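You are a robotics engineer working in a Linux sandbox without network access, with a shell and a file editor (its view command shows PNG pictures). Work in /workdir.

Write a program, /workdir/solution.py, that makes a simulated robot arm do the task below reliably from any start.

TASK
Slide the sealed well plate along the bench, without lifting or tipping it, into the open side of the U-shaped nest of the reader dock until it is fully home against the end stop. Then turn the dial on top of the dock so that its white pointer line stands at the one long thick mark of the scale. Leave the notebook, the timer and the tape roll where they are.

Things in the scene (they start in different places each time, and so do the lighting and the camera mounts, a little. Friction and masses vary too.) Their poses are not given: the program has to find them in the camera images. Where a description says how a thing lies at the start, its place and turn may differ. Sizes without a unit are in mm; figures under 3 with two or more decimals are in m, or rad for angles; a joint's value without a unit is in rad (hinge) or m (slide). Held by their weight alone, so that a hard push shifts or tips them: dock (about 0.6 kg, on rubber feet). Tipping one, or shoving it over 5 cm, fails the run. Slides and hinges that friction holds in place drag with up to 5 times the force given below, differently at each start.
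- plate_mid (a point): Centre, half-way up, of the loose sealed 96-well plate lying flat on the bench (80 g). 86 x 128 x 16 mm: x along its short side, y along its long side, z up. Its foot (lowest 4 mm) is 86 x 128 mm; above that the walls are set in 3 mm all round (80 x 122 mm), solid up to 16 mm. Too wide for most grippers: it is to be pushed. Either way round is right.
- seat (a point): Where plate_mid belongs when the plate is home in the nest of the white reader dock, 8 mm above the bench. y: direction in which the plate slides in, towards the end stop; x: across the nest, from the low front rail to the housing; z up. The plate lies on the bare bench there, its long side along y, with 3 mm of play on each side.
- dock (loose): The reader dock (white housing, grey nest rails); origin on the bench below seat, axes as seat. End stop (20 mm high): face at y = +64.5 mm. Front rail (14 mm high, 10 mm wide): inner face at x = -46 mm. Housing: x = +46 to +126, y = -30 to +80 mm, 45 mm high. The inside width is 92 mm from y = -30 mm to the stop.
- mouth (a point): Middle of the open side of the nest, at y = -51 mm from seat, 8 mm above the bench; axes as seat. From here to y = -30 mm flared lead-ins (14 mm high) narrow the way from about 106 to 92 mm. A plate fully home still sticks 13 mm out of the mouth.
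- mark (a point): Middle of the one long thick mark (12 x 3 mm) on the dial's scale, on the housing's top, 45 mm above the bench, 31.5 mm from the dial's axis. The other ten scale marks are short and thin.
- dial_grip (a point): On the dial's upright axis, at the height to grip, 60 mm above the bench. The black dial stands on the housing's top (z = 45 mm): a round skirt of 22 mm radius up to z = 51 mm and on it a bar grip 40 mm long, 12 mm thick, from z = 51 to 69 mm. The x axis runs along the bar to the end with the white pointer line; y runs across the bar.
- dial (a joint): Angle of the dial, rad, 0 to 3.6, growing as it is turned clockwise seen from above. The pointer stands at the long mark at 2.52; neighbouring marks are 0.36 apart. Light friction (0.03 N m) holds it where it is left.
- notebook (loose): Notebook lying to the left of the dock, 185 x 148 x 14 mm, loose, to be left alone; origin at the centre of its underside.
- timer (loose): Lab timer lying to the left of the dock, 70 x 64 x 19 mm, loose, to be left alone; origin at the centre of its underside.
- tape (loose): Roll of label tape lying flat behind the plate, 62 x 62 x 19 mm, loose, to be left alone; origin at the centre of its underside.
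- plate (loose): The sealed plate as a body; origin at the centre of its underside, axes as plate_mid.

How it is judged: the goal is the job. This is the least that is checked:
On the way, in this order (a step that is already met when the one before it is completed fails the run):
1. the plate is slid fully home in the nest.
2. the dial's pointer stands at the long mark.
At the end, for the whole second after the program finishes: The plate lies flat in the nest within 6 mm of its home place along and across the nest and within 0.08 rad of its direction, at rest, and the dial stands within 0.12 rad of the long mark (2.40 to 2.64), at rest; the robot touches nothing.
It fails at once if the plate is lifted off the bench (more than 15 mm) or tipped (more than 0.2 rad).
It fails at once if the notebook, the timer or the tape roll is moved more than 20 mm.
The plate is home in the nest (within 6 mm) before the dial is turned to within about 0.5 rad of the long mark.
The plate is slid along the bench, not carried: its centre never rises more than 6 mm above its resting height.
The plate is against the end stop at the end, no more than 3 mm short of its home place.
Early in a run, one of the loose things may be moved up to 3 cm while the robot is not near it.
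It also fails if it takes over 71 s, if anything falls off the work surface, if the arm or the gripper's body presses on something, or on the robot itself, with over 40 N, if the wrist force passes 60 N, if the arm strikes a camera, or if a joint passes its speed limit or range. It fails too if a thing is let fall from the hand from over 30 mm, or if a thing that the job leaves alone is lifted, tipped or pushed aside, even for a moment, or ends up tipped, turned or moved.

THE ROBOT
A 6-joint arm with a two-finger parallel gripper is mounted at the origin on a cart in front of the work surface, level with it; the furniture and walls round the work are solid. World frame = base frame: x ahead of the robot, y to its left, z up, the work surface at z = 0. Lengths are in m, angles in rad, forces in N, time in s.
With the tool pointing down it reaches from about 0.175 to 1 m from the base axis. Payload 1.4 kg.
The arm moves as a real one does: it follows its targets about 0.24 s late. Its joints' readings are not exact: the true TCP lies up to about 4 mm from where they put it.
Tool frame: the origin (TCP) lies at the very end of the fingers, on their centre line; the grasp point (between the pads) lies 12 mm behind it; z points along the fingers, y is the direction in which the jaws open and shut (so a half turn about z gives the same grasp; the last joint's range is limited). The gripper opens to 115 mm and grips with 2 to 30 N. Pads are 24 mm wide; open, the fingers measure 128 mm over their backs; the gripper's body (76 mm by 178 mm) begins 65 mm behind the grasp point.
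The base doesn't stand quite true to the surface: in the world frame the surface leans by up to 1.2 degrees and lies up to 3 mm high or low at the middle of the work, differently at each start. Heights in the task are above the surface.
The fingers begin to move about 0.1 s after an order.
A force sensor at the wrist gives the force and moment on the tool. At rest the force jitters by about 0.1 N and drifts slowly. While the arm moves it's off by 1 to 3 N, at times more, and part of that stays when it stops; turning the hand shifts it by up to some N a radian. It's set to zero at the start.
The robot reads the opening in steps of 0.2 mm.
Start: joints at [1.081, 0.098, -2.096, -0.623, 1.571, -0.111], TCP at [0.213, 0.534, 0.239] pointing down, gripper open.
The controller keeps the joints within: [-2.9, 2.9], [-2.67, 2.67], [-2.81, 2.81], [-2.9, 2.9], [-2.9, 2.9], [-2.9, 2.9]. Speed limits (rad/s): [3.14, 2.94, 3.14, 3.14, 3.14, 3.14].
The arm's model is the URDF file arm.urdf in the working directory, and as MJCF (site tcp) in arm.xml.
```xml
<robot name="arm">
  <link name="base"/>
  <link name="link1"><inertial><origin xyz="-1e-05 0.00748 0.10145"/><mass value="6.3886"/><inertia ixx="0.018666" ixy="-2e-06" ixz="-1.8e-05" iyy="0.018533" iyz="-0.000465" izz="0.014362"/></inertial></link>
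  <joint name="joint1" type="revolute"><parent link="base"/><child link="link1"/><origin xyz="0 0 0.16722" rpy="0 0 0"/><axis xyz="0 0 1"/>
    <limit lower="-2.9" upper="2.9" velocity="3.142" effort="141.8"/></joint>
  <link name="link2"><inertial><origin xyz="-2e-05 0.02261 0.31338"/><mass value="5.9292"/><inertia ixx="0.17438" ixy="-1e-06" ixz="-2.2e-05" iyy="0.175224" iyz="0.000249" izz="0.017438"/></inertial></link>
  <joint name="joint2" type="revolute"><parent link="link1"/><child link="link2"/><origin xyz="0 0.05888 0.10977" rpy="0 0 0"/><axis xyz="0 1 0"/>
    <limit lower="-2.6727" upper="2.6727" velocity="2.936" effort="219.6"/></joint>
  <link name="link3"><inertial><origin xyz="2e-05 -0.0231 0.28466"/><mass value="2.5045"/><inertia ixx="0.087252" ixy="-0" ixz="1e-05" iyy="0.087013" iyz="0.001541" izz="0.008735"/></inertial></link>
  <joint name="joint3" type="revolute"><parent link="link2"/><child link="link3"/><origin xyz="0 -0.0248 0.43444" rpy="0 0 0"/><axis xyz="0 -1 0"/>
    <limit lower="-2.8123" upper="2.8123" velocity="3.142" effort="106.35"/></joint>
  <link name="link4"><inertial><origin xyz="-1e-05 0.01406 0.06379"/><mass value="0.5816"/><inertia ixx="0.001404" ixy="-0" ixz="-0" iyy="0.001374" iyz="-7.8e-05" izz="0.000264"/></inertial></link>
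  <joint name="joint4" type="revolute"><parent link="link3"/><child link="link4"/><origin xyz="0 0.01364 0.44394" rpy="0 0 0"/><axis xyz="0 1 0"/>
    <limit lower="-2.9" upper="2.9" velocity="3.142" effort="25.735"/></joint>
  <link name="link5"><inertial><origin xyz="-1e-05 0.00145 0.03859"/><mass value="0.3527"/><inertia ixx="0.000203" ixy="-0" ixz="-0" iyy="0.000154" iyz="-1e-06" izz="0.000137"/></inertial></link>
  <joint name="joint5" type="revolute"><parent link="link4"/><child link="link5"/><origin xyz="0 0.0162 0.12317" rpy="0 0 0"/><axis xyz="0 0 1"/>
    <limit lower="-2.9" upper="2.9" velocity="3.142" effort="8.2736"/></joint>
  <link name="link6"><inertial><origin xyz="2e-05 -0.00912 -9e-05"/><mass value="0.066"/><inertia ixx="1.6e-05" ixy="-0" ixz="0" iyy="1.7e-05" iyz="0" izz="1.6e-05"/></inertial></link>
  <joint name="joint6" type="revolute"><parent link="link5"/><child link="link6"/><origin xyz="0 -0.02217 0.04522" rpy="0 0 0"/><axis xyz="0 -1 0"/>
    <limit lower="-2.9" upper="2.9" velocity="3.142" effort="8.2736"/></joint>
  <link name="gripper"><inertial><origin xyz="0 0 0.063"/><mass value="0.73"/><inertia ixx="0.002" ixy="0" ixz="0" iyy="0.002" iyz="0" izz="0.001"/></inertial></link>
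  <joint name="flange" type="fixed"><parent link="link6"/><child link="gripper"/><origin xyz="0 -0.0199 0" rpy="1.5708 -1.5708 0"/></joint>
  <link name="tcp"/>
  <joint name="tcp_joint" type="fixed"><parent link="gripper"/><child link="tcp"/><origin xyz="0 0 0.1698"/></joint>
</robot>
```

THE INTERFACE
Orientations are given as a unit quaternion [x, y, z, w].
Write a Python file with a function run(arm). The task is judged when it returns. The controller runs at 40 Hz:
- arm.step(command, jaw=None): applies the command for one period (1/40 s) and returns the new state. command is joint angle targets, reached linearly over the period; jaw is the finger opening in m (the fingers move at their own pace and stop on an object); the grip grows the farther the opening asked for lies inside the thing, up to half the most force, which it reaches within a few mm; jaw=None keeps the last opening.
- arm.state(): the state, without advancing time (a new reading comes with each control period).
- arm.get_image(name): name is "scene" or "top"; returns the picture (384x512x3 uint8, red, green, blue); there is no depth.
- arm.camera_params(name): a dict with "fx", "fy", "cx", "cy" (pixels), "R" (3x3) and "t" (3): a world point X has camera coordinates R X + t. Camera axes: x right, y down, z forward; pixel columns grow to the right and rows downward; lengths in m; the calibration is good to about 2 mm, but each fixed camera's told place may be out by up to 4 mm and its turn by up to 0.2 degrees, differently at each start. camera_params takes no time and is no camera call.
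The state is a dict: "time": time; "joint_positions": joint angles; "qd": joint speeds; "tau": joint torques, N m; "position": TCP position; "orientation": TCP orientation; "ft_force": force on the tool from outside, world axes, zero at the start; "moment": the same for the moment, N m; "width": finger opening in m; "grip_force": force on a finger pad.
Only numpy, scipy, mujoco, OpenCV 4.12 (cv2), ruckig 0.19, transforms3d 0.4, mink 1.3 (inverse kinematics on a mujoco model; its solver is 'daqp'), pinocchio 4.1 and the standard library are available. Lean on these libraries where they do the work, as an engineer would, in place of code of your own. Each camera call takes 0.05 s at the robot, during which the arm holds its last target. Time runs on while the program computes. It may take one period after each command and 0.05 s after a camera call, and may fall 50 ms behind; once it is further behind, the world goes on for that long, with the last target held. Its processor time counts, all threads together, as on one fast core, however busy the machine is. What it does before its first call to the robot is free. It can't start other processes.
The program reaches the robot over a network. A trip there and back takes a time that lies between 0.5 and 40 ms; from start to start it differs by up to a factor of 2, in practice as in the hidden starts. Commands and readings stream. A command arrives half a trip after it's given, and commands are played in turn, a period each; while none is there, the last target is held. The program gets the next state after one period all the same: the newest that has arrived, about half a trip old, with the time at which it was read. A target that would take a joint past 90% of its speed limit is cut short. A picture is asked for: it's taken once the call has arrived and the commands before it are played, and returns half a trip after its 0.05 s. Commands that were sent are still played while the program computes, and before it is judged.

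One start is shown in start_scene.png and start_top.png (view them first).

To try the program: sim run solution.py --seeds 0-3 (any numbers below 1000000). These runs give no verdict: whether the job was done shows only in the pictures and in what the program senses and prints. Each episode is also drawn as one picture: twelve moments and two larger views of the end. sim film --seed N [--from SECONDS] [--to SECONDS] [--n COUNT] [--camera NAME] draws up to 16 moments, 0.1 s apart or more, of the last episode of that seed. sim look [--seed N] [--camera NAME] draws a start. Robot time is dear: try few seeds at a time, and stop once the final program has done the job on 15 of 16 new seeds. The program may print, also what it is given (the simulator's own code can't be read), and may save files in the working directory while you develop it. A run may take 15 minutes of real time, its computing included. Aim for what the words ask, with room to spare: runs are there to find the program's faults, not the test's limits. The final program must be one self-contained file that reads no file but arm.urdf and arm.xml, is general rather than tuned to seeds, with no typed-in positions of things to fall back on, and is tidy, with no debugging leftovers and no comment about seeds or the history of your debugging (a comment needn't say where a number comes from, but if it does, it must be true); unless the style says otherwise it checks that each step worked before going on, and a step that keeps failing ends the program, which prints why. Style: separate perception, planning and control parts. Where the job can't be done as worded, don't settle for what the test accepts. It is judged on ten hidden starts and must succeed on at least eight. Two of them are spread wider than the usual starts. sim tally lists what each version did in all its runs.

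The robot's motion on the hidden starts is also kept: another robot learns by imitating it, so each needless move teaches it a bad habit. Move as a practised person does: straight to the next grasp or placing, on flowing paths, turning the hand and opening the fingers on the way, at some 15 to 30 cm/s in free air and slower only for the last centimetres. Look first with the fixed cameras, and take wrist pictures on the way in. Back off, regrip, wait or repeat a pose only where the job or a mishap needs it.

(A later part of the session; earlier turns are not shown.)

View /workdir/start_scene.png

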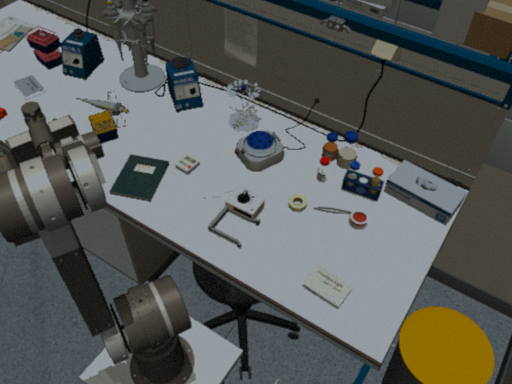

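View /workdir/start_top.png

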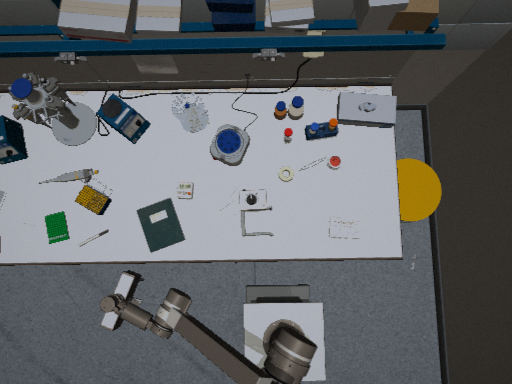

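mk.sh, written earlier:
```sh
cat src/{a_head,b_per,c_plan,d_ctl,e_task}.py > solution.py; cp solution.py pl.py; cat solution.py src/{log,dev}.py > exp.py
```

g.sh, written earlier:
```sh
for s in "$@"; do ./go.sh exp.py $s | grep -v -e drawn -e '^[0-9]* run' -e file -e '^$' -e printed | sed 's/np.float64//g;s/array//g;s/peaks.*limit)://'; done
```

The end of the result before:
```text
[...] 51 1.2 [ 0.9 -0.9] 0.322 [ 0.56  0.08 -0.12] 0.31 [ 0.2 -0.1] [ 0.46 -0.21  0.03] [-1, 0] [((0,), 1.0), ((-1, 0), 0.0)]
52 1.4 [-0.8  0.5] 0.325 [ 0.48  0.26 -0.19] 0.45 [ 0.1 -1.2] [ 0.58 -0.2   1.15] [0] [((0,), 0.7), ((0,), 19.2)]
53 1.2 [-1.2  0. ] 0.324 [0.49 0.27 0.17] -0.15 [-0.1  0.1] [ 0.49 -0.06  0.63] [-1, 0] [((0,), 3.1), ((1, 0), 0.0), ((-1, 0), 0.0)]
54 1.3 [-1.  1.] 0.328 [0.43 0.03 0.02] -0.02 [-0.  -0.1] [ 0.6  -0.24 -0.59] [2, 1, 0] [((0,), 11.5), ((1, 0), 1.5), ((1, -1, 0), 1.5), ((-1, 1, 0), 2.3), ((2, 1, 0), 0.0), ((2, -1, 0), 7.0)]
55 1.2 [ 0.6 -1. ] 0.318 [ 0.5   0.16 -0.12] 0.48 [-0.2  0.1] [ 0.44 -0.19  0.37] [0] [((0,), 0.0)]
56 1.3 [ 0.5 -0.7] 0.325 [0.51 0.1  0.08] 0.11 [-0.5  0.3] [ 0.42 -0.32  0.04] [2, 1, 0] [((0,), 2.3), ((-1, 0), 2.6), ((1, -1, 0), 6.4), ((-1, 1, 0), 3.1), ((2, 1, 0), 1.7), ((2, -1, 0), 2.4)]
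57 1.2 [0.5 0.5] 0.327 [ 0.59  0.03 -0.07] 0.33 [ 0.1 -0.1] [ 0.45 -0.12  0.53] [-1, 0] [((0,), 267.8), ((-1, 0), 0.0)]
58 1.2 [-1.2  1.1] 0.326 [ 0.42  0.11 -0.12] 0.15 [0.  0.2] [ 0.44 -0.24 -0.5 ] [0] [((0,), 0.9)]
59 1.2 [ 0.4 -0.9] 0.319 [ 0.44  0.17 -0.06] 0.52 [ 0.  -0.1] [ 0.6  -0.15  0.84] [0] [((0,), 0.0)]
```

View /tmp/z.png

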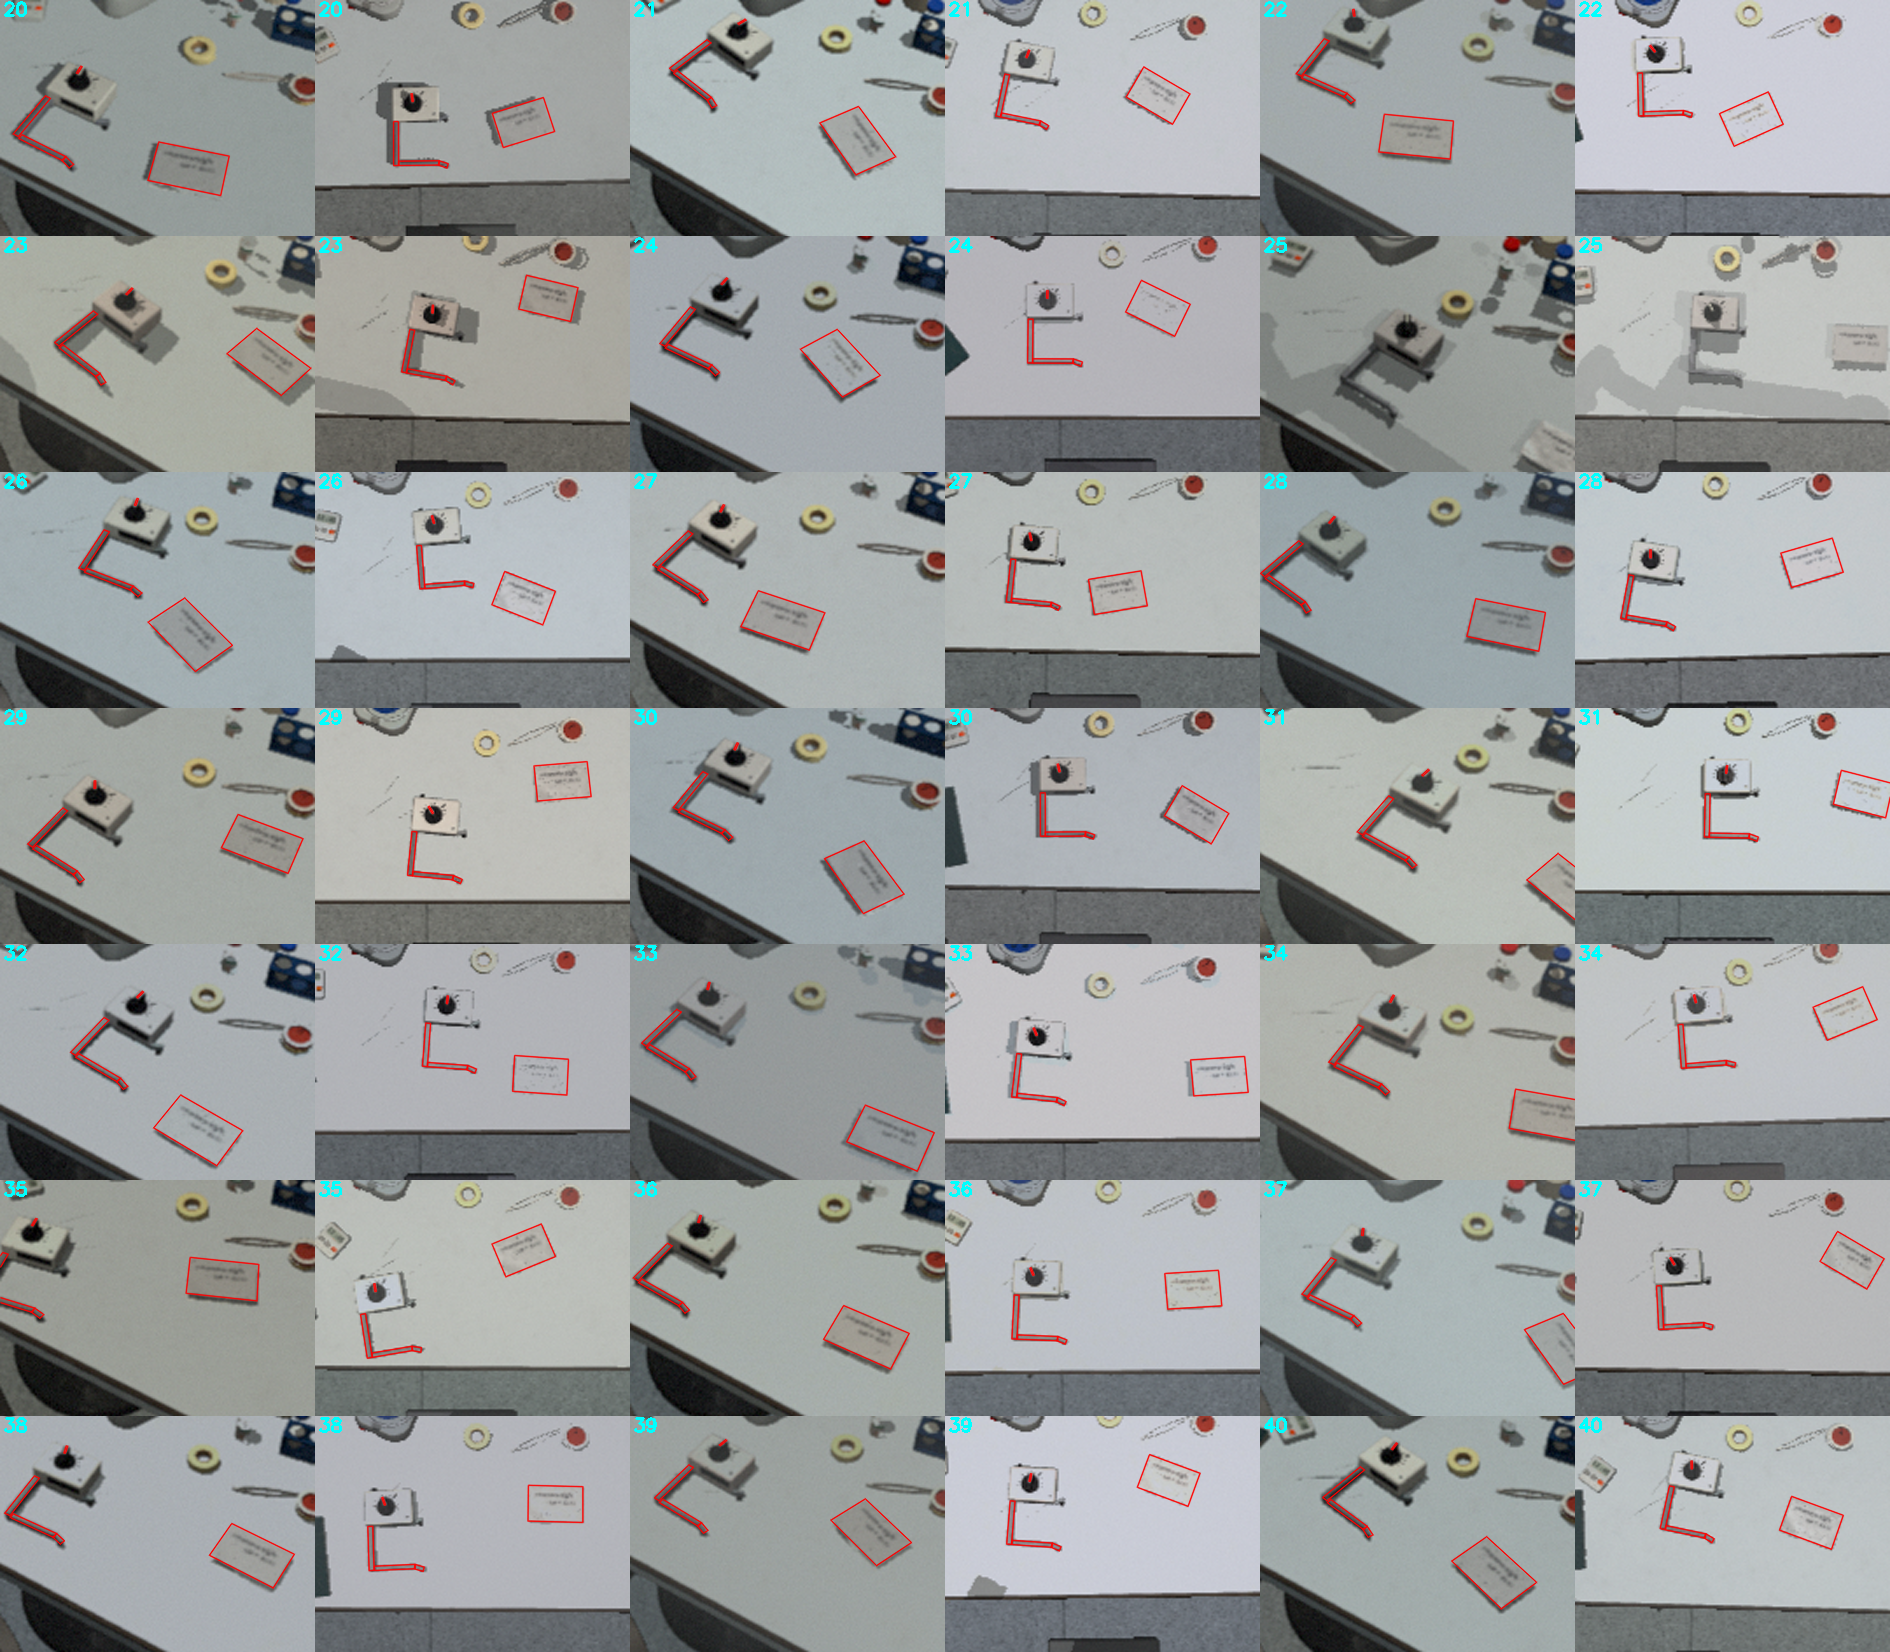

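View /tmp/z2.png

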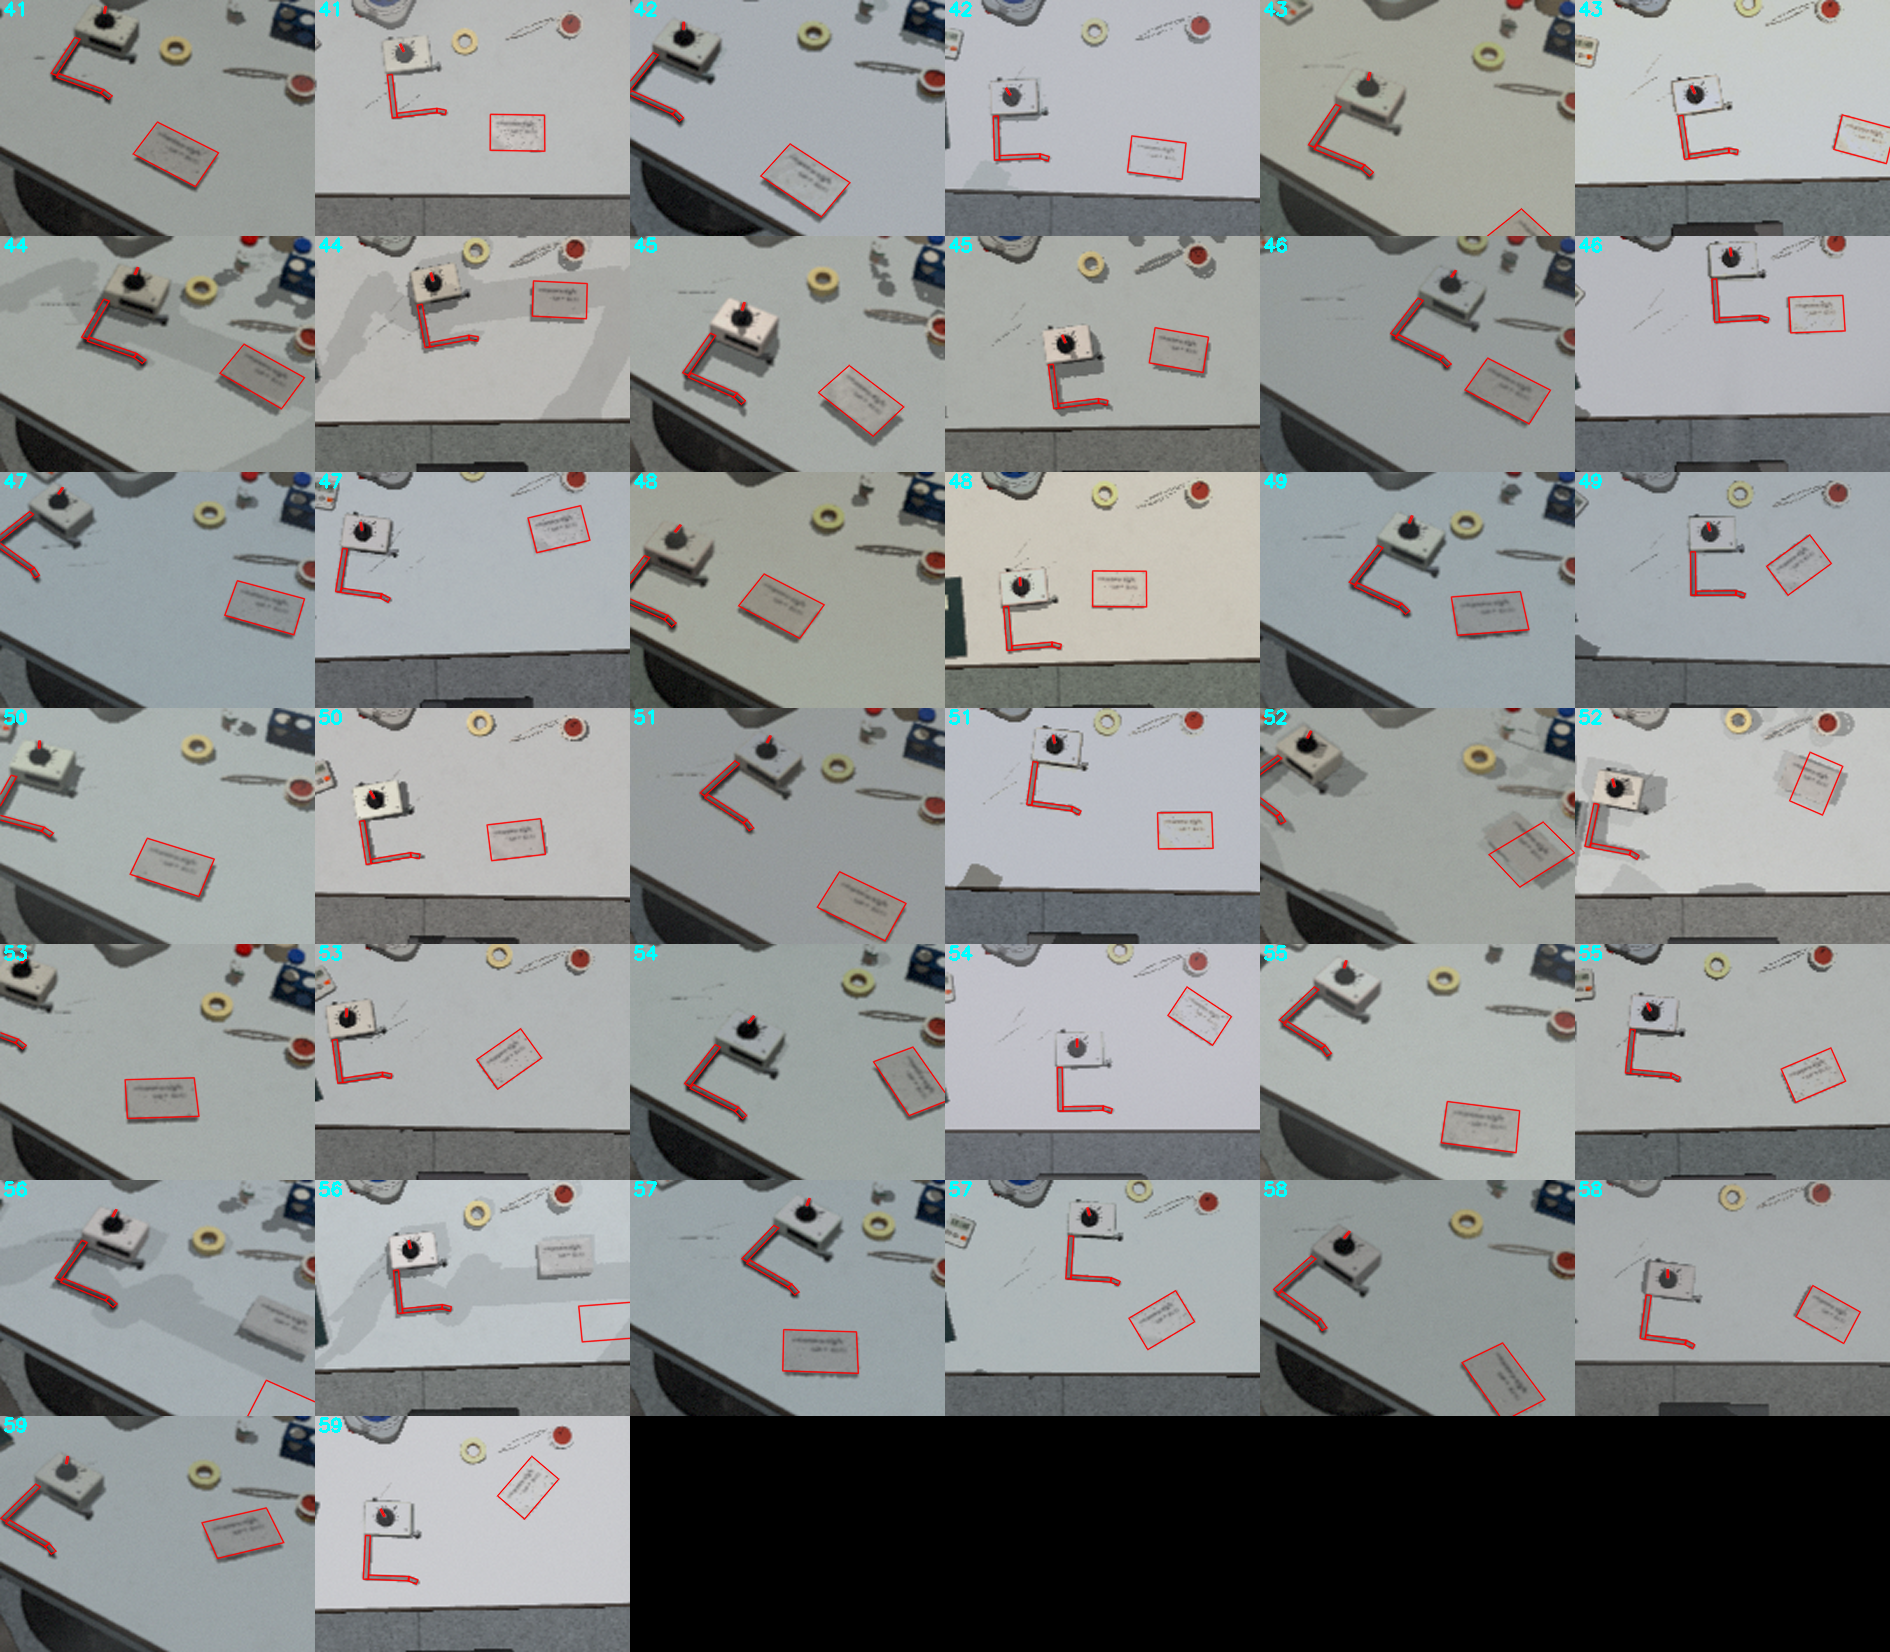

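```bash
cd /workdir && ls . src data && cat src/a_head.py src/b_per.py
```

```bash
cd /workdir && cat src/c_plan.py src/d_ctl.py
```

```bash
cd /workdir && cat src/e_task.py; cat t7.py sumup.py g.sh mk.sh ed.py
```

```text
.:
a.txt
arm.urdf
arm.xml
b.txt
both.pkl
cap.py
data
dock.pkl
ed.py
exp.py
g.sh
go.sh
hc.py
log.txt
mk.sh
ov.py
ov2.py
ov3.py
ov4.py
per.py
pics
pl.py
probe.py
rect.py
solution.py
src
start_scene.png
start_top.png
sumup.py
t1.py
t10.py
t11.py
t12.py
t13.py
t14.py
t2.py
t3.py
t4.py
t5.py
t6.py
t7.py
t8.py
t9.py
v.py
watch.py
z.py

data:
L0.pkl
L1.pkl
L10.pkl
L11.pkl
L14.pkl
L15.pkl
L17.pkl
L2.pkl
L3.pkl
L4.pkl
L6.pkl
L7.pkl
L9.pkl
s0.pkl
s1.pkl
s10.pkl
s11.pkl
s12.pkl
s13.pkl
s14.pkl
s15.pkl
s16.pkl
s17.pkl
s18.pkl
s19.pkl
s2.pkl
s20.pkl
s21.pkl
s22.pkl
s23.pkl
s24.pkl
s25.pkl
s26.pkl
s27.pkl
s28.pkl
s29.pkl
s3.pkl
s30.pkl
s31.pkl
s32.pkl
s33.pkl
s34.pkl
s35.pkl
s36.pkl
s37.pkl
s38.pkl
s39.pkl
s4.pkl
s40.pkl
s41.pkl
s42.pkl
s43.pkl
s44.pkl
s45.pkl
s46.pkl
s47.pkl
s48.pkl
s49.pkl
s5.pkl
s50.pkl
s51.pkl
s52.pkl
s53.pkl
s54.pkl
s55.pkl
s56.pkl
s57.pkl
s58.pkl
s59.pkl
s6.pkl
s7.pkl
s8.pkl
s9.pkl

src:
a_head.py
b_per.py
c_plan.py
d_ctl.py
dev.py
e_task.py
log.py
x.py
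"""Push the well plate into the reader dock's nest, then set the dock's dial.

Perception  fits small rendered models of the dock and the plate to the two fixed cameras.
Planning    finds pushes along which the plate stays seated on the two fingertips.
Control     streams smooth hand paths and ends contact moves on the wrist force.

A planar pose is (x, y, yaw). A hand pose is (x, y, height above the bench, yaw of the jaw axis).
"""
from collections import namedtuple
from dataclasses import dataclass

import cv2
import mujoco
import numpy as np
from scipy.interpolate import BSpline
from scipy.ndimage import map_coordinates
from scipy.optimize import least_squares
from scipy.spatial.transform import Rotation

cv2.setNumThreads(1)

MM = 1e-3
DT = 1 / 40


class TaskError(Exception):
    """A step has failed for good; the message says why."""


# ------------------------------------------------------------------ geometry

def rot(angle):
    c, s = np.cos(angle), np.sin(angle)
    return np.array([[c, -s], [s, c]])


def wrap(angle, period=2 * np.pi):
    return (angle + period / 2) % period - period / 2


def place(pose, points):
    """Points given in the frame of a pose, in world coordinates."""
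    return np.asarray(points) @ rot(pose[2]).T + pose[:2]


def place_along(poses, points):
    """place() for a whole row of poses."""
    c, s = np.cos(poses[:, 2:]), np.sin(poses[:, 2:])
    x, y = np.asarray(points).T
    return np.stack([c * x - s * y, s * x + c * y], -1) + poses[:, None, :2]


def local(pose, points):
    """World points in the frame of a pose."""
    return (np.asarray(points) - pose[:2]) @ rot(pose[2])


def plate_in_dock(plate, dock):
    return np.r_[local(dock, plate[:2]), wrap(plate[2] - dock[2], np.pi)]


def box(x0, x1, y0, y1):
    """Rectangle given in mm, as counter-clockwise corners in m."""
    return np.array([[x0, y0], [x1, y0], [x1, y1], [x0, y1]]) * MM


def disc(radius, corners=12):
    angle = np.arange(corners) * 2 * np.pi / corners
    return np.c_[np.cos(angle), np.sin(angle)] * radius * MM


class Grid:
    """A raster over the bench: rows along x, columns along y."""

    def __init__(self, res, low=(0.2, -0.6), high=(0.9, 0.55)):
        self.res, self.low = res, np.array(low)
        axes = [np.arange(a, b, res) for a, b in zip(low, high)]
        self.xy = np.stack(np.meshgrid(*axes, indexing="ij"), -1)

    def mask(self, polygons):
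        image = np.zeros(self.xy.shape[:2], np.uint8)
        for polygon in polygons:
            cells = np.round((polygon - self.low)[:, ::-1] / self.res * 16).astype(np.int32)
            cv2.fillConvexPoly(image, cells, 1, shift=4)
        return image > 0

    def read(self, image, points):
        cells = np.moveaxis((points - self.low) / self.res, -1, 0)
        return map_coordinates(image, cells, order=1, mode="nearest")


# Dock parts in the dock's frame: from the task text, the rest measured.
HOUSING = box(46, 126, -30, 80)
END_STOP = box(-56, 46, 64.5, 76)
FRONT_RAIL = box(-56, -46, -30, 64.5)
BACK_LEAD_IN = np.array([[53, -51], [63, -48], [56, -28], [46, -30]]) * MM
FRONT_LEAD_IN = (BACK_LEAD_IN * [-1, 1])[[1, 0, 3, 2]]
DOCK_OUTLINE = box(-63, 126, -51, 80)
MOUTH_Y, STOP_Y = -0.051, 0.0645
DIAL_AXIS = np.array([0.0865, 0.030])
BAR_MIDDLE = np.array([0.0865, 0.031])     # where the jaws close on the bar without shifting the dock
MARK_BEARING = -0.72            # direction of the long mark from the dial's axis
MARK_ANGLE, DIAL_RANGE = 2.52, 3.6

PLATE_FOOT = np.array([0.043, 0.064])   # half sizes
PLATE_WALL = np.array([0.040, 0.061])
PAD_HALF_WIDTH = 0.012
FINGER_THICKNESS = 0.0065
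CORNERS = np.array([[-1, -1], [1, -1], [1, 1], [-1, 1]])


# ------------------------------------------------------------------ perception

class Bench:
    """The bench's frame (z up from its surface) as it lies in the robot's base frame."""

    MIDDLE = np.array([0.5, 0.0, 0.0])

    def __init__(self, slope=(0.0, 0.0)):
        self.R = Rotation.from_rotvec([slope[1], -slope[0], 0]).as_matrix()
        self.t = self.MIDDLE - self.R @ self.MIDDLE


View = namedtuple("View", "camera image clear")


class Camera:
    """A fixed camera that projects points given in the bench's frame."""

    def __init__(self, arm, name):
        self.arm, self.name = arm, name
        self.params = p = arm.camera_params(name)
        self.focal, self.principal = np.array([p["fx"], p["fy"]]), np.array([p["cx"], p["cy"]])
        self.oblique = name == "scene"
        self.mount(Bench())

    def mount(self, bench):
        R, t = np.asarray(self.params["R"]), np.asarray(self.params["t"])
        self.R, self.t = R @ bench.R, R @ bench.t + t

    def shift(self, offset):
        """Corrects for things appearing displaced by offset along the bench."""
        self.t = self.t + self.R[:, :2] @ offset

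    @property
    def centre(self):
        return -self.R.T @ self.t

    def take(self):
        """A picture for fitting: linear light from the oblique camera, de-jagged from the top one."""
        image = self.arm.get_image(self.name)
        if not self.oblique:
            return cv2.GaussianBlur(image.astype(np.float32) + 1, (0, 0), 0.5)
        level = np.percentile(image[::8, ::8], 80)
        return (70 * ((np.arange(256) + 1) / level) ** 2.2).astype(np.float32)[image]

    def project(self, points):
        p = points @ self.R.T + self.t
        return p[..., :2] / p[..., 2:] * self.focal + self.principal

    def view(self, image, capsules):
        """A picture along with what in it is not hidden by the capsules (end, end, radius)."""
        clear = np.ones(image.shape[:2], np.uint8)
        for a, b, radius in capsules:
            ends = np.array([a, b])
            width = 2 * radius * self.focal[0] / (ends @ self.R[2] + self.t[2]).min()
            cv2.line(clear, *np.round(self.project(ends)).astype(int).tolist(), 0, int(width) + 2)
        return View(self, image, clear)

    def sample(self, image, xy, height):
        """The picture's values at the points xy (a grid of them) at one height."""
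        uv = self.project(raised(xy, height)).astype(np.float32).reshape(len(xy), -1, 2)
        values = cv2.remap(image, uv, None, cv2.INTER_LINEAR, borderMode=cv2.BORDER_REPLICATE)
        return values.reshape(xy.shape[:-1] + image.shape[2:])


def raised(xy, height):
    return np.concatenate([xy, np.full(xy.shape[:-1] + (1,), height)], -1)


# A model is a list of layers (corner points, paint name), drawn back to front as convex patches.

def prism(camera, outline, low, high, paint):
    bottom, top = raised(outline, low), raised(outline, high)
    layers = [(np.vstack([bottom, top]), paint + " side")]
    for i in (0, 2) if len(outline) == 4 else ():
        dx, dy = outline[i + 1] - outline[i]
        if np.dot([dy, -dx], camera.centre[:2] - outline[i]) > 0:
            layers.append((np.vstack([bottom[i:i + 2], top[i:i + 2]]), paint + " end"))
    return layers + [(top, paint)]


def shadow(outline, height, sun):
    """sun is how far a shadow falls along the bench per unit of height."""
    return raised(np.vstack([outline, outline + sun * height]), 0.0), "shadow"


def dial_model(camera, dock, bearing):
    axis = place(dock, DIAL_AXIS)
    dial, mark = np.r_[axis, dock[2] + bearing], np.r_[axis, dock[2] + MARK_BEARING]
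    return [(raised(place(mark, box(25.5, 37.5, -1.5, 1.5)), 0.045), "mark"),
            *prism(camera, place(dial, disc(22.4)), 0.045, 0.051, "skirt"),
            *prism(camera, place(dial, box(-20, 20, -6, 6)), 0.051, 0.069, "bar"),
            (raised(place(dial, box(2, 20, -1.5, 1.5)), 0.069), "pointer")]


def plate_model(camera, plate, sun):
    outline = place(plate, box(-42, 42, -63.5, 63.5))
    writing = [(raised(place(plate, line), 0.016), "writing")
               for line in (box(19.5, 25.5, -37, 50), box(1.5, 7.5, -42, 17))]
    return [shadow(outline, 0.016, sun), *prism(camera, outline, 0, 0.016, "plate"), *writing]


def dock_model(camera, dock, bearing, sun, plate=None):
    housing = place(dock, box(46, 125, -29, 79))
    rails = [(place(dock, outline), height, paint) for outline, height, paint in (
        (BACK_LEAD_IN, 0.014, "lead-in"), (END_STOP, 0.020, "stop"),
        (FRONT_RAIL, 0.014, "rail"), (FRONT_LEAD_IN, 0.014, "rail"))]
    slot = place(dock, np.array([[46, -26], [46, 43]]) * MM)
    inside = [] if plate is None else plate_model(camera, plate, sun)

    layers = [shadow(housing, 0.045, sun)] + [shadow(o, h, sun) for o, h, _ in rails] + inside[:1]
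    layers += [(raised(place(dock, disc(6, 8) + foot), 0.001), "rubber")
               for foot in ([0.0505, -0.046], [-0.057, -0.045])]
    layers += prism(camera, housing, 0, 0.041, "housing")[:-1]
    layers.append((raised(place(dock, box(47.5, 123.5, -28, 77.5)), 0.0445), "housing"))
    if local(dock, camera.centre[:2])[0] < 0.046:
        layers.append((np.vstack([raised(slot, 0.021), raised(slot, 0.037)]), "slot"))
    layers += dial_model(camera, dock, bearing)
    parts = [prism(camera, outline, 0, height, paint) for outline, height, paint in rails]
    return layers + parts[0] + parts[1] + inside[1:] + parts[2] + parts[3]


class ModelFit:
    """Compares a model with a picture round a region, solving for the colour of every paint."""

    BLUR = 0.62         # pixels
    SHADE = 0.47        # light left in a shadow, as the oblique camera sees it

    def __init__(self, camera, image, model, region, noise=6.0, pad=4):
        self.camera, self.model, self.noise = camera, model, noise
        patches = [camera.project(points) for points, _ in region]
        uv = np.vstack(patches)
        self.low = np.maximum(uv.min(0) - pad - 1, 0).astype(int)
        self.high = np.minimum(uv.max(0) + pad + 2, image.shape[1::-1]).astype(int)
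        self.pixels = image[self.low[1]:self.high[1], self.low[0]:self.high[0]].reshape(-1, 3)
        mask = np.zeros((self.high - self.low)[::-1], np.float32)
        for uv in patches:
            cv2.fillConvexPoly(mask, cv2.convexHull(np.round(uv - self.low).astype(np.int32)), 1)
        self.mask = cv2.dilate(mask, np.ones((2 * pad + 1,) * 2, np.uint8)).ravel()
        self.paints = {"bench": 0, "shadow": 1}

    def _shares(self, params, new_paints=False):
        """For every paint, its share in every pixel."""
        layers = self.model(params)
        if new_paints:
            for _, paint in layers:
                self.paints.setdefault(paint, len(self.paints))
        size = self.high - self.low
        shares = np.zeros((len(self.paints), size[1], size[0]), np.float32)
        shares[0] = 1
        for points, paint in layers:
            hull = cv2.convexHull((self.camera.project(points) - self.low).astype(np.float32))[:, 0]
            u0, v0, width, height = cv2.boundingRect(hull)
            u0, u1 = max(u0 - 2, 0), min(u0 + width + 3, size[0])
            v0, v1 = max(v0 - 2, 0), min(v0 + height + 3, size[1])
            if paint not in self.paints or len(hull) < 3 or u1 <= u0 or v1 <= v0:
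                continue
            edge = np.concatenate([hull[1:], hull[:1]]) - hull
            edge /= np.hypot(edge[:, :1], edge[:, 1:]) + 1e-9
            along_u = (np.arange(u0, u1, dtype=np.float32) - hull[:, :1]) * edge[:, 1:]
            along_v = (np.arange(v0, v1, dtype=np.float32) - hull[:, 1:]) * edge[:, :1]
            depth = (along_v[:, :, None] - along_u[:, None, :]).min(0)
            cover = 0.5 + 0.5 * np.tanh(depth * (0.85 / self.BLUR))
            shares[:, v0:v1, u0:u1] *= 1 - cover
            shares[self.paints[paint], v0:v1, u0:u1] += cover
        return shares.reshape(len(shares), -1).T

    def _paint(self, shares):
        """Robust least squares for the colours."""
        prior = 0.01 * np.eye(shares.shape[1], dtype=np.float32)
        if self.camera.oblique:
            prior[:2, :2] += 100 * np.outer([self.SHADE, -1], [self.SHADE, -1])
        weight = self.mask
        for _ in range(3):
            weighted = shares.T * weight
            normal = weighted @ shares + prior
            colours = np.linalg.solve(normal, weighted @ self.pixels)
            error = self.pixels - shares @ colours
            misfit = np.sqrt(1 + np.einsum("ij,ij->i", error, error) / (3 * self.noise ** 2))
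            weight = self.mask / misfit
        return colours, error, weight, normal, self.mask @ (misfit - 1) / max(self.mask.sum(), 1)

    def cost(self, params):
        return self._paint(self._shares(np.asarray(params, float), True))[-1]

    def best(self, candidates):
        return np.array(min(candidates, key=self.cost), float)

    def refine(self, params, steps, rounds=6):
        """Gauss-Newton over the parameters whose finite-difference step is not zero."""
        params = np.array(params, float)
        probes = np.diag(steps)[np.nonzero(steps)]
        for _ in range(rounds):
            shares = self._shares(params, True)
            colours, error, weight, normal, _ = self._paint(shares)
            slope = np.stack([(self._shares(params + p) - shares) @ colours for p in probes], -1)
            slope = slope.reshape(len(shares), -1)
            slope -= shares @ np.linalg.solve(normal, (shares.T * weight) @ slope)
            slope = slope.reshape(-1, len(probes))
            weighted = slope.T * np.repeat(weight, 3)
            move = np.linalg.solve(weighted @ slope + np.eye(len(probes)), weighted @ error.ravel())
            params += np.clip(1.3 * move, -15, 15) @ probes
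            if np.abs(move).max() < 0.4:
                break
        return params


POSE_STEPS = [0.0002, 0.0002, 0.002]


def find_dock(camera, image):
    """Rough dock pose: a dark disc on a bright ground, with the two rails beside it."""
    light = np.log(image.max(2) + 10)
    grid = Grid(0.004)
    view = camera.sample(light, grid.xy, 0.051)
    dx, dy = np.mgrid[-9:10, -9:10] * grid.res
    radius, angle = np.hypot(dx, dy), np.arctan2(dy, dx)

    def mean(area):
        return cv2.filter2D(view, -1, (area / area.sum()).astype(np.float32))
< truncated lines 464-476 >
..., 1)), yaws]
        level = np.median(camera.sample(light, place_along(poses, strips), 0.015).reshape(-1, 2, 3, 12), 3)
        rails = (level[..., 1:].min(2) - level[..., 0]).min(1)
        score = contrast[peak] ** 2 * np.convolve(rails, [0.25, 0.5, 0.25], "same")
        if score.max() > best_score:
            pose = poses[score.argmax()]
            best_score, best_pose = score.max(), np.r_[place(pose, -DIAL_AXIS), pose[2]]
    if best_pose is None:
        raise TaskError("the dock is not to be seen")
    return best_pose


def find_pointer(camera, image, dock):
    """Rough bearing of the dial's white line in the dock's frame."""
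    bearings = MARK_BEARING + MARK_ANGLE - np.arange(-0.2, DIAL_RANGE + 0.2, 0.05)
    poses = np.c_[np.tile(place(dock, DIAL_AXIS), (len(bearings), 1)), dock[2] + bearings]
    line = place_along(poses, np.linspace([0.005, 0], [0.014, 0], 6))
    level = camera.sample(image, line, 0.069).mean((1, 2))
    bright = np.maximum(level - (0.4 * level.min() + 0.6 * level.max()), 0) + 1e-9
    bright *= np.abs(bearings - bearings[level.argmax()]) < 0.5
    return bright @ bearings / bright.sum()


class BenchMap:
    """The oblique picture laid out on the bench, as differences from the bare bench's colour."""

    def __init__(self, camera, image, around):
        self.grid = Grid(0.005)
        view = camera.sample(np.log(cv2.GaussianBlur(image, (0, 0), 0.8)) / 2.2, self.grid.xy, 0.010)
        x, y = (self.grid.xy - around).reshape(-1, 2).T
        basis, colour = np.c_[np.ones(len(x)), x, y, x * x, x * y, y * y], view.reshape(-1, 3)
        change = colour - np.median(colour[(np.abs(x) < 0.12) & (np.abs(y + 0.1) < 0.35)], 0)
        for tolerance in (0.06, 0.04, 0.025):
            bare = np.flatnonzero(np.abs(change).max(1) < tolerance)[::5]
            change = colour - basis @ np.linalg.lstsq(basis[bare], colour[bare], rcond=None)[0]
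        change = change.reshape(view.shape).astype(np.float32)
        self.shade = change.mean(2)
        self.tint = np.linalg.norm(change - self.shade[..., None], axis=2)
        self.strength = np.hypot(self.shade, 1.5 * self.tint)

    def plate_candidates(self, dock):
        """Pale patches of the plate's size with bare bench round them, best first."""
        other = np.clip(self.strength / 0.02 - 0.7, 0, 1)
        pale = other * np.clip((0.45 - np.abs(self.shade)) / 0.15, 0, 1) * np.clip((0.25 - self.tint) / 0.08, 0, 1)
        on_dock = self.grid.mask([place(dock, box(-60, 160, -55, 110))])
        pale[on_dock], other[on_dock] = 0, 0.3
        cells = np.stack(np.mgrid[-19:20, -19:20], -1) * self.grid.res
        yaws, scores = np.arange(-12, 12) * np.pi / 24, []
        for yaw in yaws:
            outside = (np.abs(cells @ rot(yaw)) - PLATE_FOOT).max(2)
            body, near, far = (np.clip(0.5 - (outside - d) / self.grid.res, 0, 1) for d in (0, 0.004, 0.017))
            scores.append(cv2.filter2D(pale, -1, body / body.sum())
                          - cv2.filter2D(other, -1, (far - near) / (far - near).sum()))
        score, turn = np.max(scores, 0), np.argmax(scores, 0)
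        peaks = np.argwhere((score == cv2.dilate(score, np.ones((21, 21)))) & (score > max(0.25, 0.7 * score.max())))
        peaks = peaks[np.argsort(-score[tuple(peaks.T)])][:3]
        return [np.r_[self.grid.xy[peak], yaws[turn[peak]]] for peak in map(tuple, peaks)]

    def clutter(self, dock, plate):
        """Cells taken by other things; broad grey patches are shadows and do not count."""
        def opened(mask, size):
            return cv2.morphologyEx(mask.astype(np.uint8), cv2.MORPH_OPEN, np.ones((size, size), np.uint8))

        grey = (self.tint < 0.06) & (self.shade < -0.05) & (self.shade > -0.55)
        shadows = cv2.dilate(opened(grey, 5), np.ones((5, 5), np.uint8)) > 0
        own = self.grid.mask([place(dock, box(-90, 175, -85, 125)), place(plate, box(-60, 60, -81, 81))])
        return opened((self.strength > 0.15) & ~shadows & ~own, 2) > 0


def trace_edge(camera, image, start, direction, span):
    """Line fit to where the bench's bright top ends, looking outwards from points along a line.

    Returns the polynomial of the distance out from the line over the distance along it, or None.
    """
    along, out = np.linspace(*span, 60), np.arange(0, 0.7, 0.0015)
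    outwards = -np.array(direction[::-1], float)
    points = start + along[:, None, None] * np.array(direction) + out[:, None] * outwards
    level = camera.sample(image, points, 0.0).mean(2)
    bench = np.median(level[:, :60])
    dark = level < 0.6 * bench
    lasting = cv2.blur((level < 0.85 * bench).astype(np.float32), (40, 1), anchor=(0, 0)) > 0.9
    first = np.maximum((dark & lasting).argmax(1), 1)
    before, after = level[np.arange(60), first - 1], level[np.arange(60), first]
    edge = out[first - 1] + 0.0015 * np.clip((before - 0.6 * bench) / np.maximum(before - after, 1e-3), 0, 1)
    line = np.array([0, np.median(edge)])
    for tolerance in (0.012, 0.005, 0.003):
        good = np.abs(edge - np.polyval(line, along)) < tolerance
        if good.sum() < 20:
            return None
        line = np.polyfit(along[good], edge[good], 1)
    return line


def measure_bench(cameras, images):
    """The bench's slope from the parallax of its front and right edges, and the front edge's x."""
    slope, front = np.zeros(2), None
    for axis, start, span in ((1, (0.5, 0.0), (-0.4, 0.3)), (0, (0.6, -0.3), (-0.22, 0.22))):
        direction, across = np.eye(2)[axis], 1 - axis
        lines = [trace_edge(c, image, np.array(start), direction, span) for c, image in zip(cameras, images)]
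        if any(line is None for line in lines):
            continue
        edge = start[across] - lines[0][1]
        parallax = [(edge - c.centre[across]) / c.centre[2] for c in cameras]
        slope[axis] = (lines[0][0] - lines[1][0]) / (parallax[1] - parallax[0])
        if axis == 1:
            front = edge
    return Bench(np.clip(0.9 * slope, -0.021, 0.021)), front


class Patch:
    """How a thing looked in the first picture, for finding it again beside the arm and its shadow."""

    RES, TURN_STEP = 0.002, 0.04

    def __init__(self, camera, image, pose, outline, height, contrast, ignored=()):
        self.camera, self.height, self.contrast = camera, height, contrast
        self.low, self.high = outline[0], outline[2]
        grid = self._grid(0)
        self.used = (~grid.mask(ignored)).astype(np.float32)
        self.pattern = self._detail(self._grey(image), place(pose, self._grid(8).xy))[8:-8, 8:-8] * self.used

    def _grid(self, margin):
        return Grid(self.RES, self.low - margin * self.RES, self.high + (margin + 0.5) * self.RES)

    def _grey(self, image):
        return np.log(image[..., 0] + image[..., 1] + image[..., 2]) / (2.2 if self.camera.oblique else 1)

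    def _detail(self, grey, xy):
        flat = self.camera.sample(grey, xy, self.height)
        return np.tanh((cv2.GaussianBlur(flat, (0, 0), 0.8) - cv2.GaussianBlur(flat, (0, 0), 2.5)) / self.contrast)

    def find(self, view, near, reach, turn):
        """Best pose within reach and turn of near, and how well it matches (0 to 1)."""
        margin, turns = int(reach / self.RES), round(turn / self.TURN_STEP)
        cells, grey, energy = self._grid(margin).xy, self._grey(view.image), self.pattern ** 2
        floor = 0.4 * energy.sum()
        peaks = []
        for yaw in near[2] + np.arange(-turns, turns + 1) * self.TURN_STEP:
            xy = place(np.r_[near[:2], yaw], cells)
            seen = self.camera.sample(view.clear, xy, self.height).astype(np.float32)
            detail = self._detail(grey, xy) * seen
            overlap, expected, found = (cv2.matchTemplate(a, b, cv2.TM_CCORR) for a, b in (
                (detail, self.pattern), (seen, energy), (detail ** 2, self.used)))
            score = overlap / np.sqrt(np.maximum(expected, floor) * np.maximum(found, floor))
            i, j = np.unravel_index(score.argmax(), score.shape)
            (row, across), (column, along) = summit(score[:, j]), summit(score[i])
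            position = near[:2] + rot(yaw) @ [row - margin, column - margin] * self.RES
            peaks.append([*position, yaw, max(across + along - score[i, j], 0)])
        peaks = np.array(peaks)
        index, match = summit(peaks[:, 3])
        return np.array([np.interp(index, range(len(peaks)), column) for column in peaks.T[:3]]), match


def summit(values):
    """Place and height of the top of a row of scores; the height is 0 if the top lies at an end."""
    i = int(values.argmax())
    if i in (0, len(values) - 1):
        return i, 0.0
    before, top, after = values[i - 1:i + 2]
    shift = 0.5 * (after - before) / max(2 * top - before - after, 1e-9)
    return i + shift, top + 0.25 * (after - before) * shift


def find_hand(view, pose):
    """How far along the bench the hand appears from the pose its joints give, or None.

    Matches the rim of the dark wrist cap and the edges of the gripper's white top.
    """
    outwards = pose[:2] / np.linalg.norm(pose[:2])
    angle = np.arctan2(outwards[1], outwards[0]) + np.linspace(-1.9, 1.9, 24)
    rim = np.c_[np.cos(angle), np.sin(angle)]
    edges = [(k * x, j * 18.7, 0, -j) for k in (-1, 1) for j in (-1, 1) for x in np.linspace(42, 78, 6)]
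    edges += [(k * 84, y, -k, 0) for k in (-1, 1) for y in np.linspace(-13, 13, 8)]
    edge, inwards = (np.array(edges, float)[:, i:i + 2] @ rot(pose[3]).T for i in (0, 2))
    beside_link = (edge @ outwards > 0) | (np.abs(edge @ rot(np.pi / 2) @ outwards) > 42)
    marks = ((rim * 0.0253, rim, 0.235), (edge[beside_link] * MM, inwards[beside_link], 0.155))

    camera, grey, best = view.camera, view.image[..., 1].copy(), np.zeros(2)
    for reach, step in ((8, 0.0015), (6, 0.0003)):
        offsets = best + np.mgrid[-reach:reach + 1, -reach:reach + 1].reshape(2, -1).T * step
        rise = np.hstack([np.subtract(*(
            camera.sample(grey, pose[:2] + offsets[:, None] + points + side * 0.002 * brighter, pose[2] + height)
            for side in (1, -1))) for points, brighter, height in marks]).mean(1)
        best = offsets[rise.argmax()]
    return best if rise.max() > 15 else None


def apart(a, b):
    """Roughly how far the corners of a plate-sized thing lie apart at two poses."""
    return np.linalg.norm(a[:2] - b[:2]) + 0.05 * abs(wrap(a[2] - b[2], np.pi))


class Perception:
    """Keeps the poses of dock and plate (in the bench's frame) and the bearing of the dial."""

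    def __init__(self, arm):
        self.top, self.scene = Camera(arm, "top"), Camera(arm, "scene")
        top, scene = self.top.take(), self.scene.take()
        self.bench, self.front_edge = measure_bench((self.top, self.scene), (top, scene))
        self.top.mount(self.bench)
        self.scene.mount(self.bench)
        self._survey_dock(top, scene)

        bench_map = BenchMap(self.scene, scene, self.dock[:2])
        found = [self._fit_plate(scene, pose) for pose in bench_map.plate_candidates(self.dock)]
        if not found:
            raise TaskError("the plate is not to be seen")
        self.plate = min(found, key=lambda fit: fit[0])[1]
        self.grid, self.clutter = bench_map.grid, bench_map.clutter(self.dock, self.plate)

        changing = [box(-48, 46, -70, 68), disc(17) + DIAL_AXIS]
        self.dock_patch = Patch(self.top, top, self.dock, box(-70, 136, -60, 88), 0.02, 0.15, changing)
        self.plate_patches = {camera: Patch(camera, image, self.plate, box(-36, 38, -56, 58), 0.016, 0.04)
                              for camera, image in ((self.top, top), (self.scene, scene))}

    def _survey_dock(self, top, scene):
        """Fits the dock and its shadow in both pictures, and brings the cameras to agree on it."""
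        def fit(camera, image, near, pad=4):
            def model(p):
                return dock_model(camera, p[:3], self.bearing, p[3:])
            return ModelFit(camera, image, model, model(near), pad=pad)

        rough = np.r_[find_dock(self.top, top), 0, 0]
        self.bearing = find_pointer(self.top, top, rough[:3])
        from_top = fit(self.top, top, rough).refine(rough, POSE_STEPS + [0, 0], 3)

        oblique = fit(self.scene, scene, from_top, pad=7)
        rough = oblique.refine(from_top, POSE_STEPS[:2] + [0, 0, 0], 3)
        suns = [np.r_[rough[:3], x, y] for x in (-0.6, -0.2, 0.2, 0.6) for y in (-0.6, -0.2, 0.2, 0.6)]
        from_scene = oblique.refine(oblique.best(suns), POSE_STEPS[:2] + [0, 0.02, 0.02])
        self.sun = from_top[3:] = from_scene[3:]
        from_top = fit(self.top, top, from_top).refine(from_top, POSE_STEPS + [0, 0])

        self.dock = np.r_[0.65 * from_top[:2] + 0.35 * from_scene[:2], from_top[2]]
        self.top.shift(from_top[:2] - self.dock[:2])
        self.scene.shift(from_scene[:2] - self.dock[:2])
        self.bearing = find_pointer(self.top, top, self.dock)

    def _fit_plate(self, image, near):
        def model(p):
            return plate_model(self.scene, p, self.sun)

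        fit = ModelFit(self.scene, image, model, model(near), noise=4.0)
        starts = [near + [x, y, 0] for x in (-0.004, 0, 0.004, 0.008) for y in (-0.003, 0.003)]
        pose = fit.refine(fit.best(starts), POSE_STEPS)
        pose = fit.refine(fit.best([pose, pose + [0, 0, np.pi]]), POSE_STEPS)
        return fit.cost(pose), pose

    def update_dock(self, view, tolerance=0.0):
        """Looks for the dock from above; True if it has moved by more than the tolerance."""
        for reach, turn in ((0.010, 0.08), (0.05, 0.24)):
            pose, match = self.dock_patch.find(view, self.dock, reach, turn)
            if match > 0.6:
                break
        moved = match > 0.45 and apart(pose, self.dock) > tolerance
        if moved:
            self.dock = pose
        return moved

    def find_plate(self, view, near, *wider):
        """The plate's pose close to near, or else within a wider (reach, turn); None if not made out."""
        for reach, turn in ((0.012, 0.08), *wider):
            pose, match = self.plate_patches[view.camera].find(view, near, reach, turn)
            if match > 0.5:
                return pose
        return None

    def update_plate(self, view, tolerance):
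        """True if the plate is seen more than the tolerance away from where it was thought to be."""
        pose = self.find_plate(view, self.plate, (0.04, 0.2))
        moved = pose is not None and apart(pose, self.plate) > tolerance
        if moved:
            self.plate = pose
        return moved

    def review(self, top, scene):
        """Finds dock, pointer and plate anew with the arm out of the way; False if the plate is not seen."""
        self.update_dock(top)
        self.bearing = find_pointer(self.top, top.image, self.dock)
        for view in (scene, top):
            plate = self.find_plate(view, self.plate, (0.09, 1.0))
            if plate is not None:
                self.plate = plate
                return True
        return False
```

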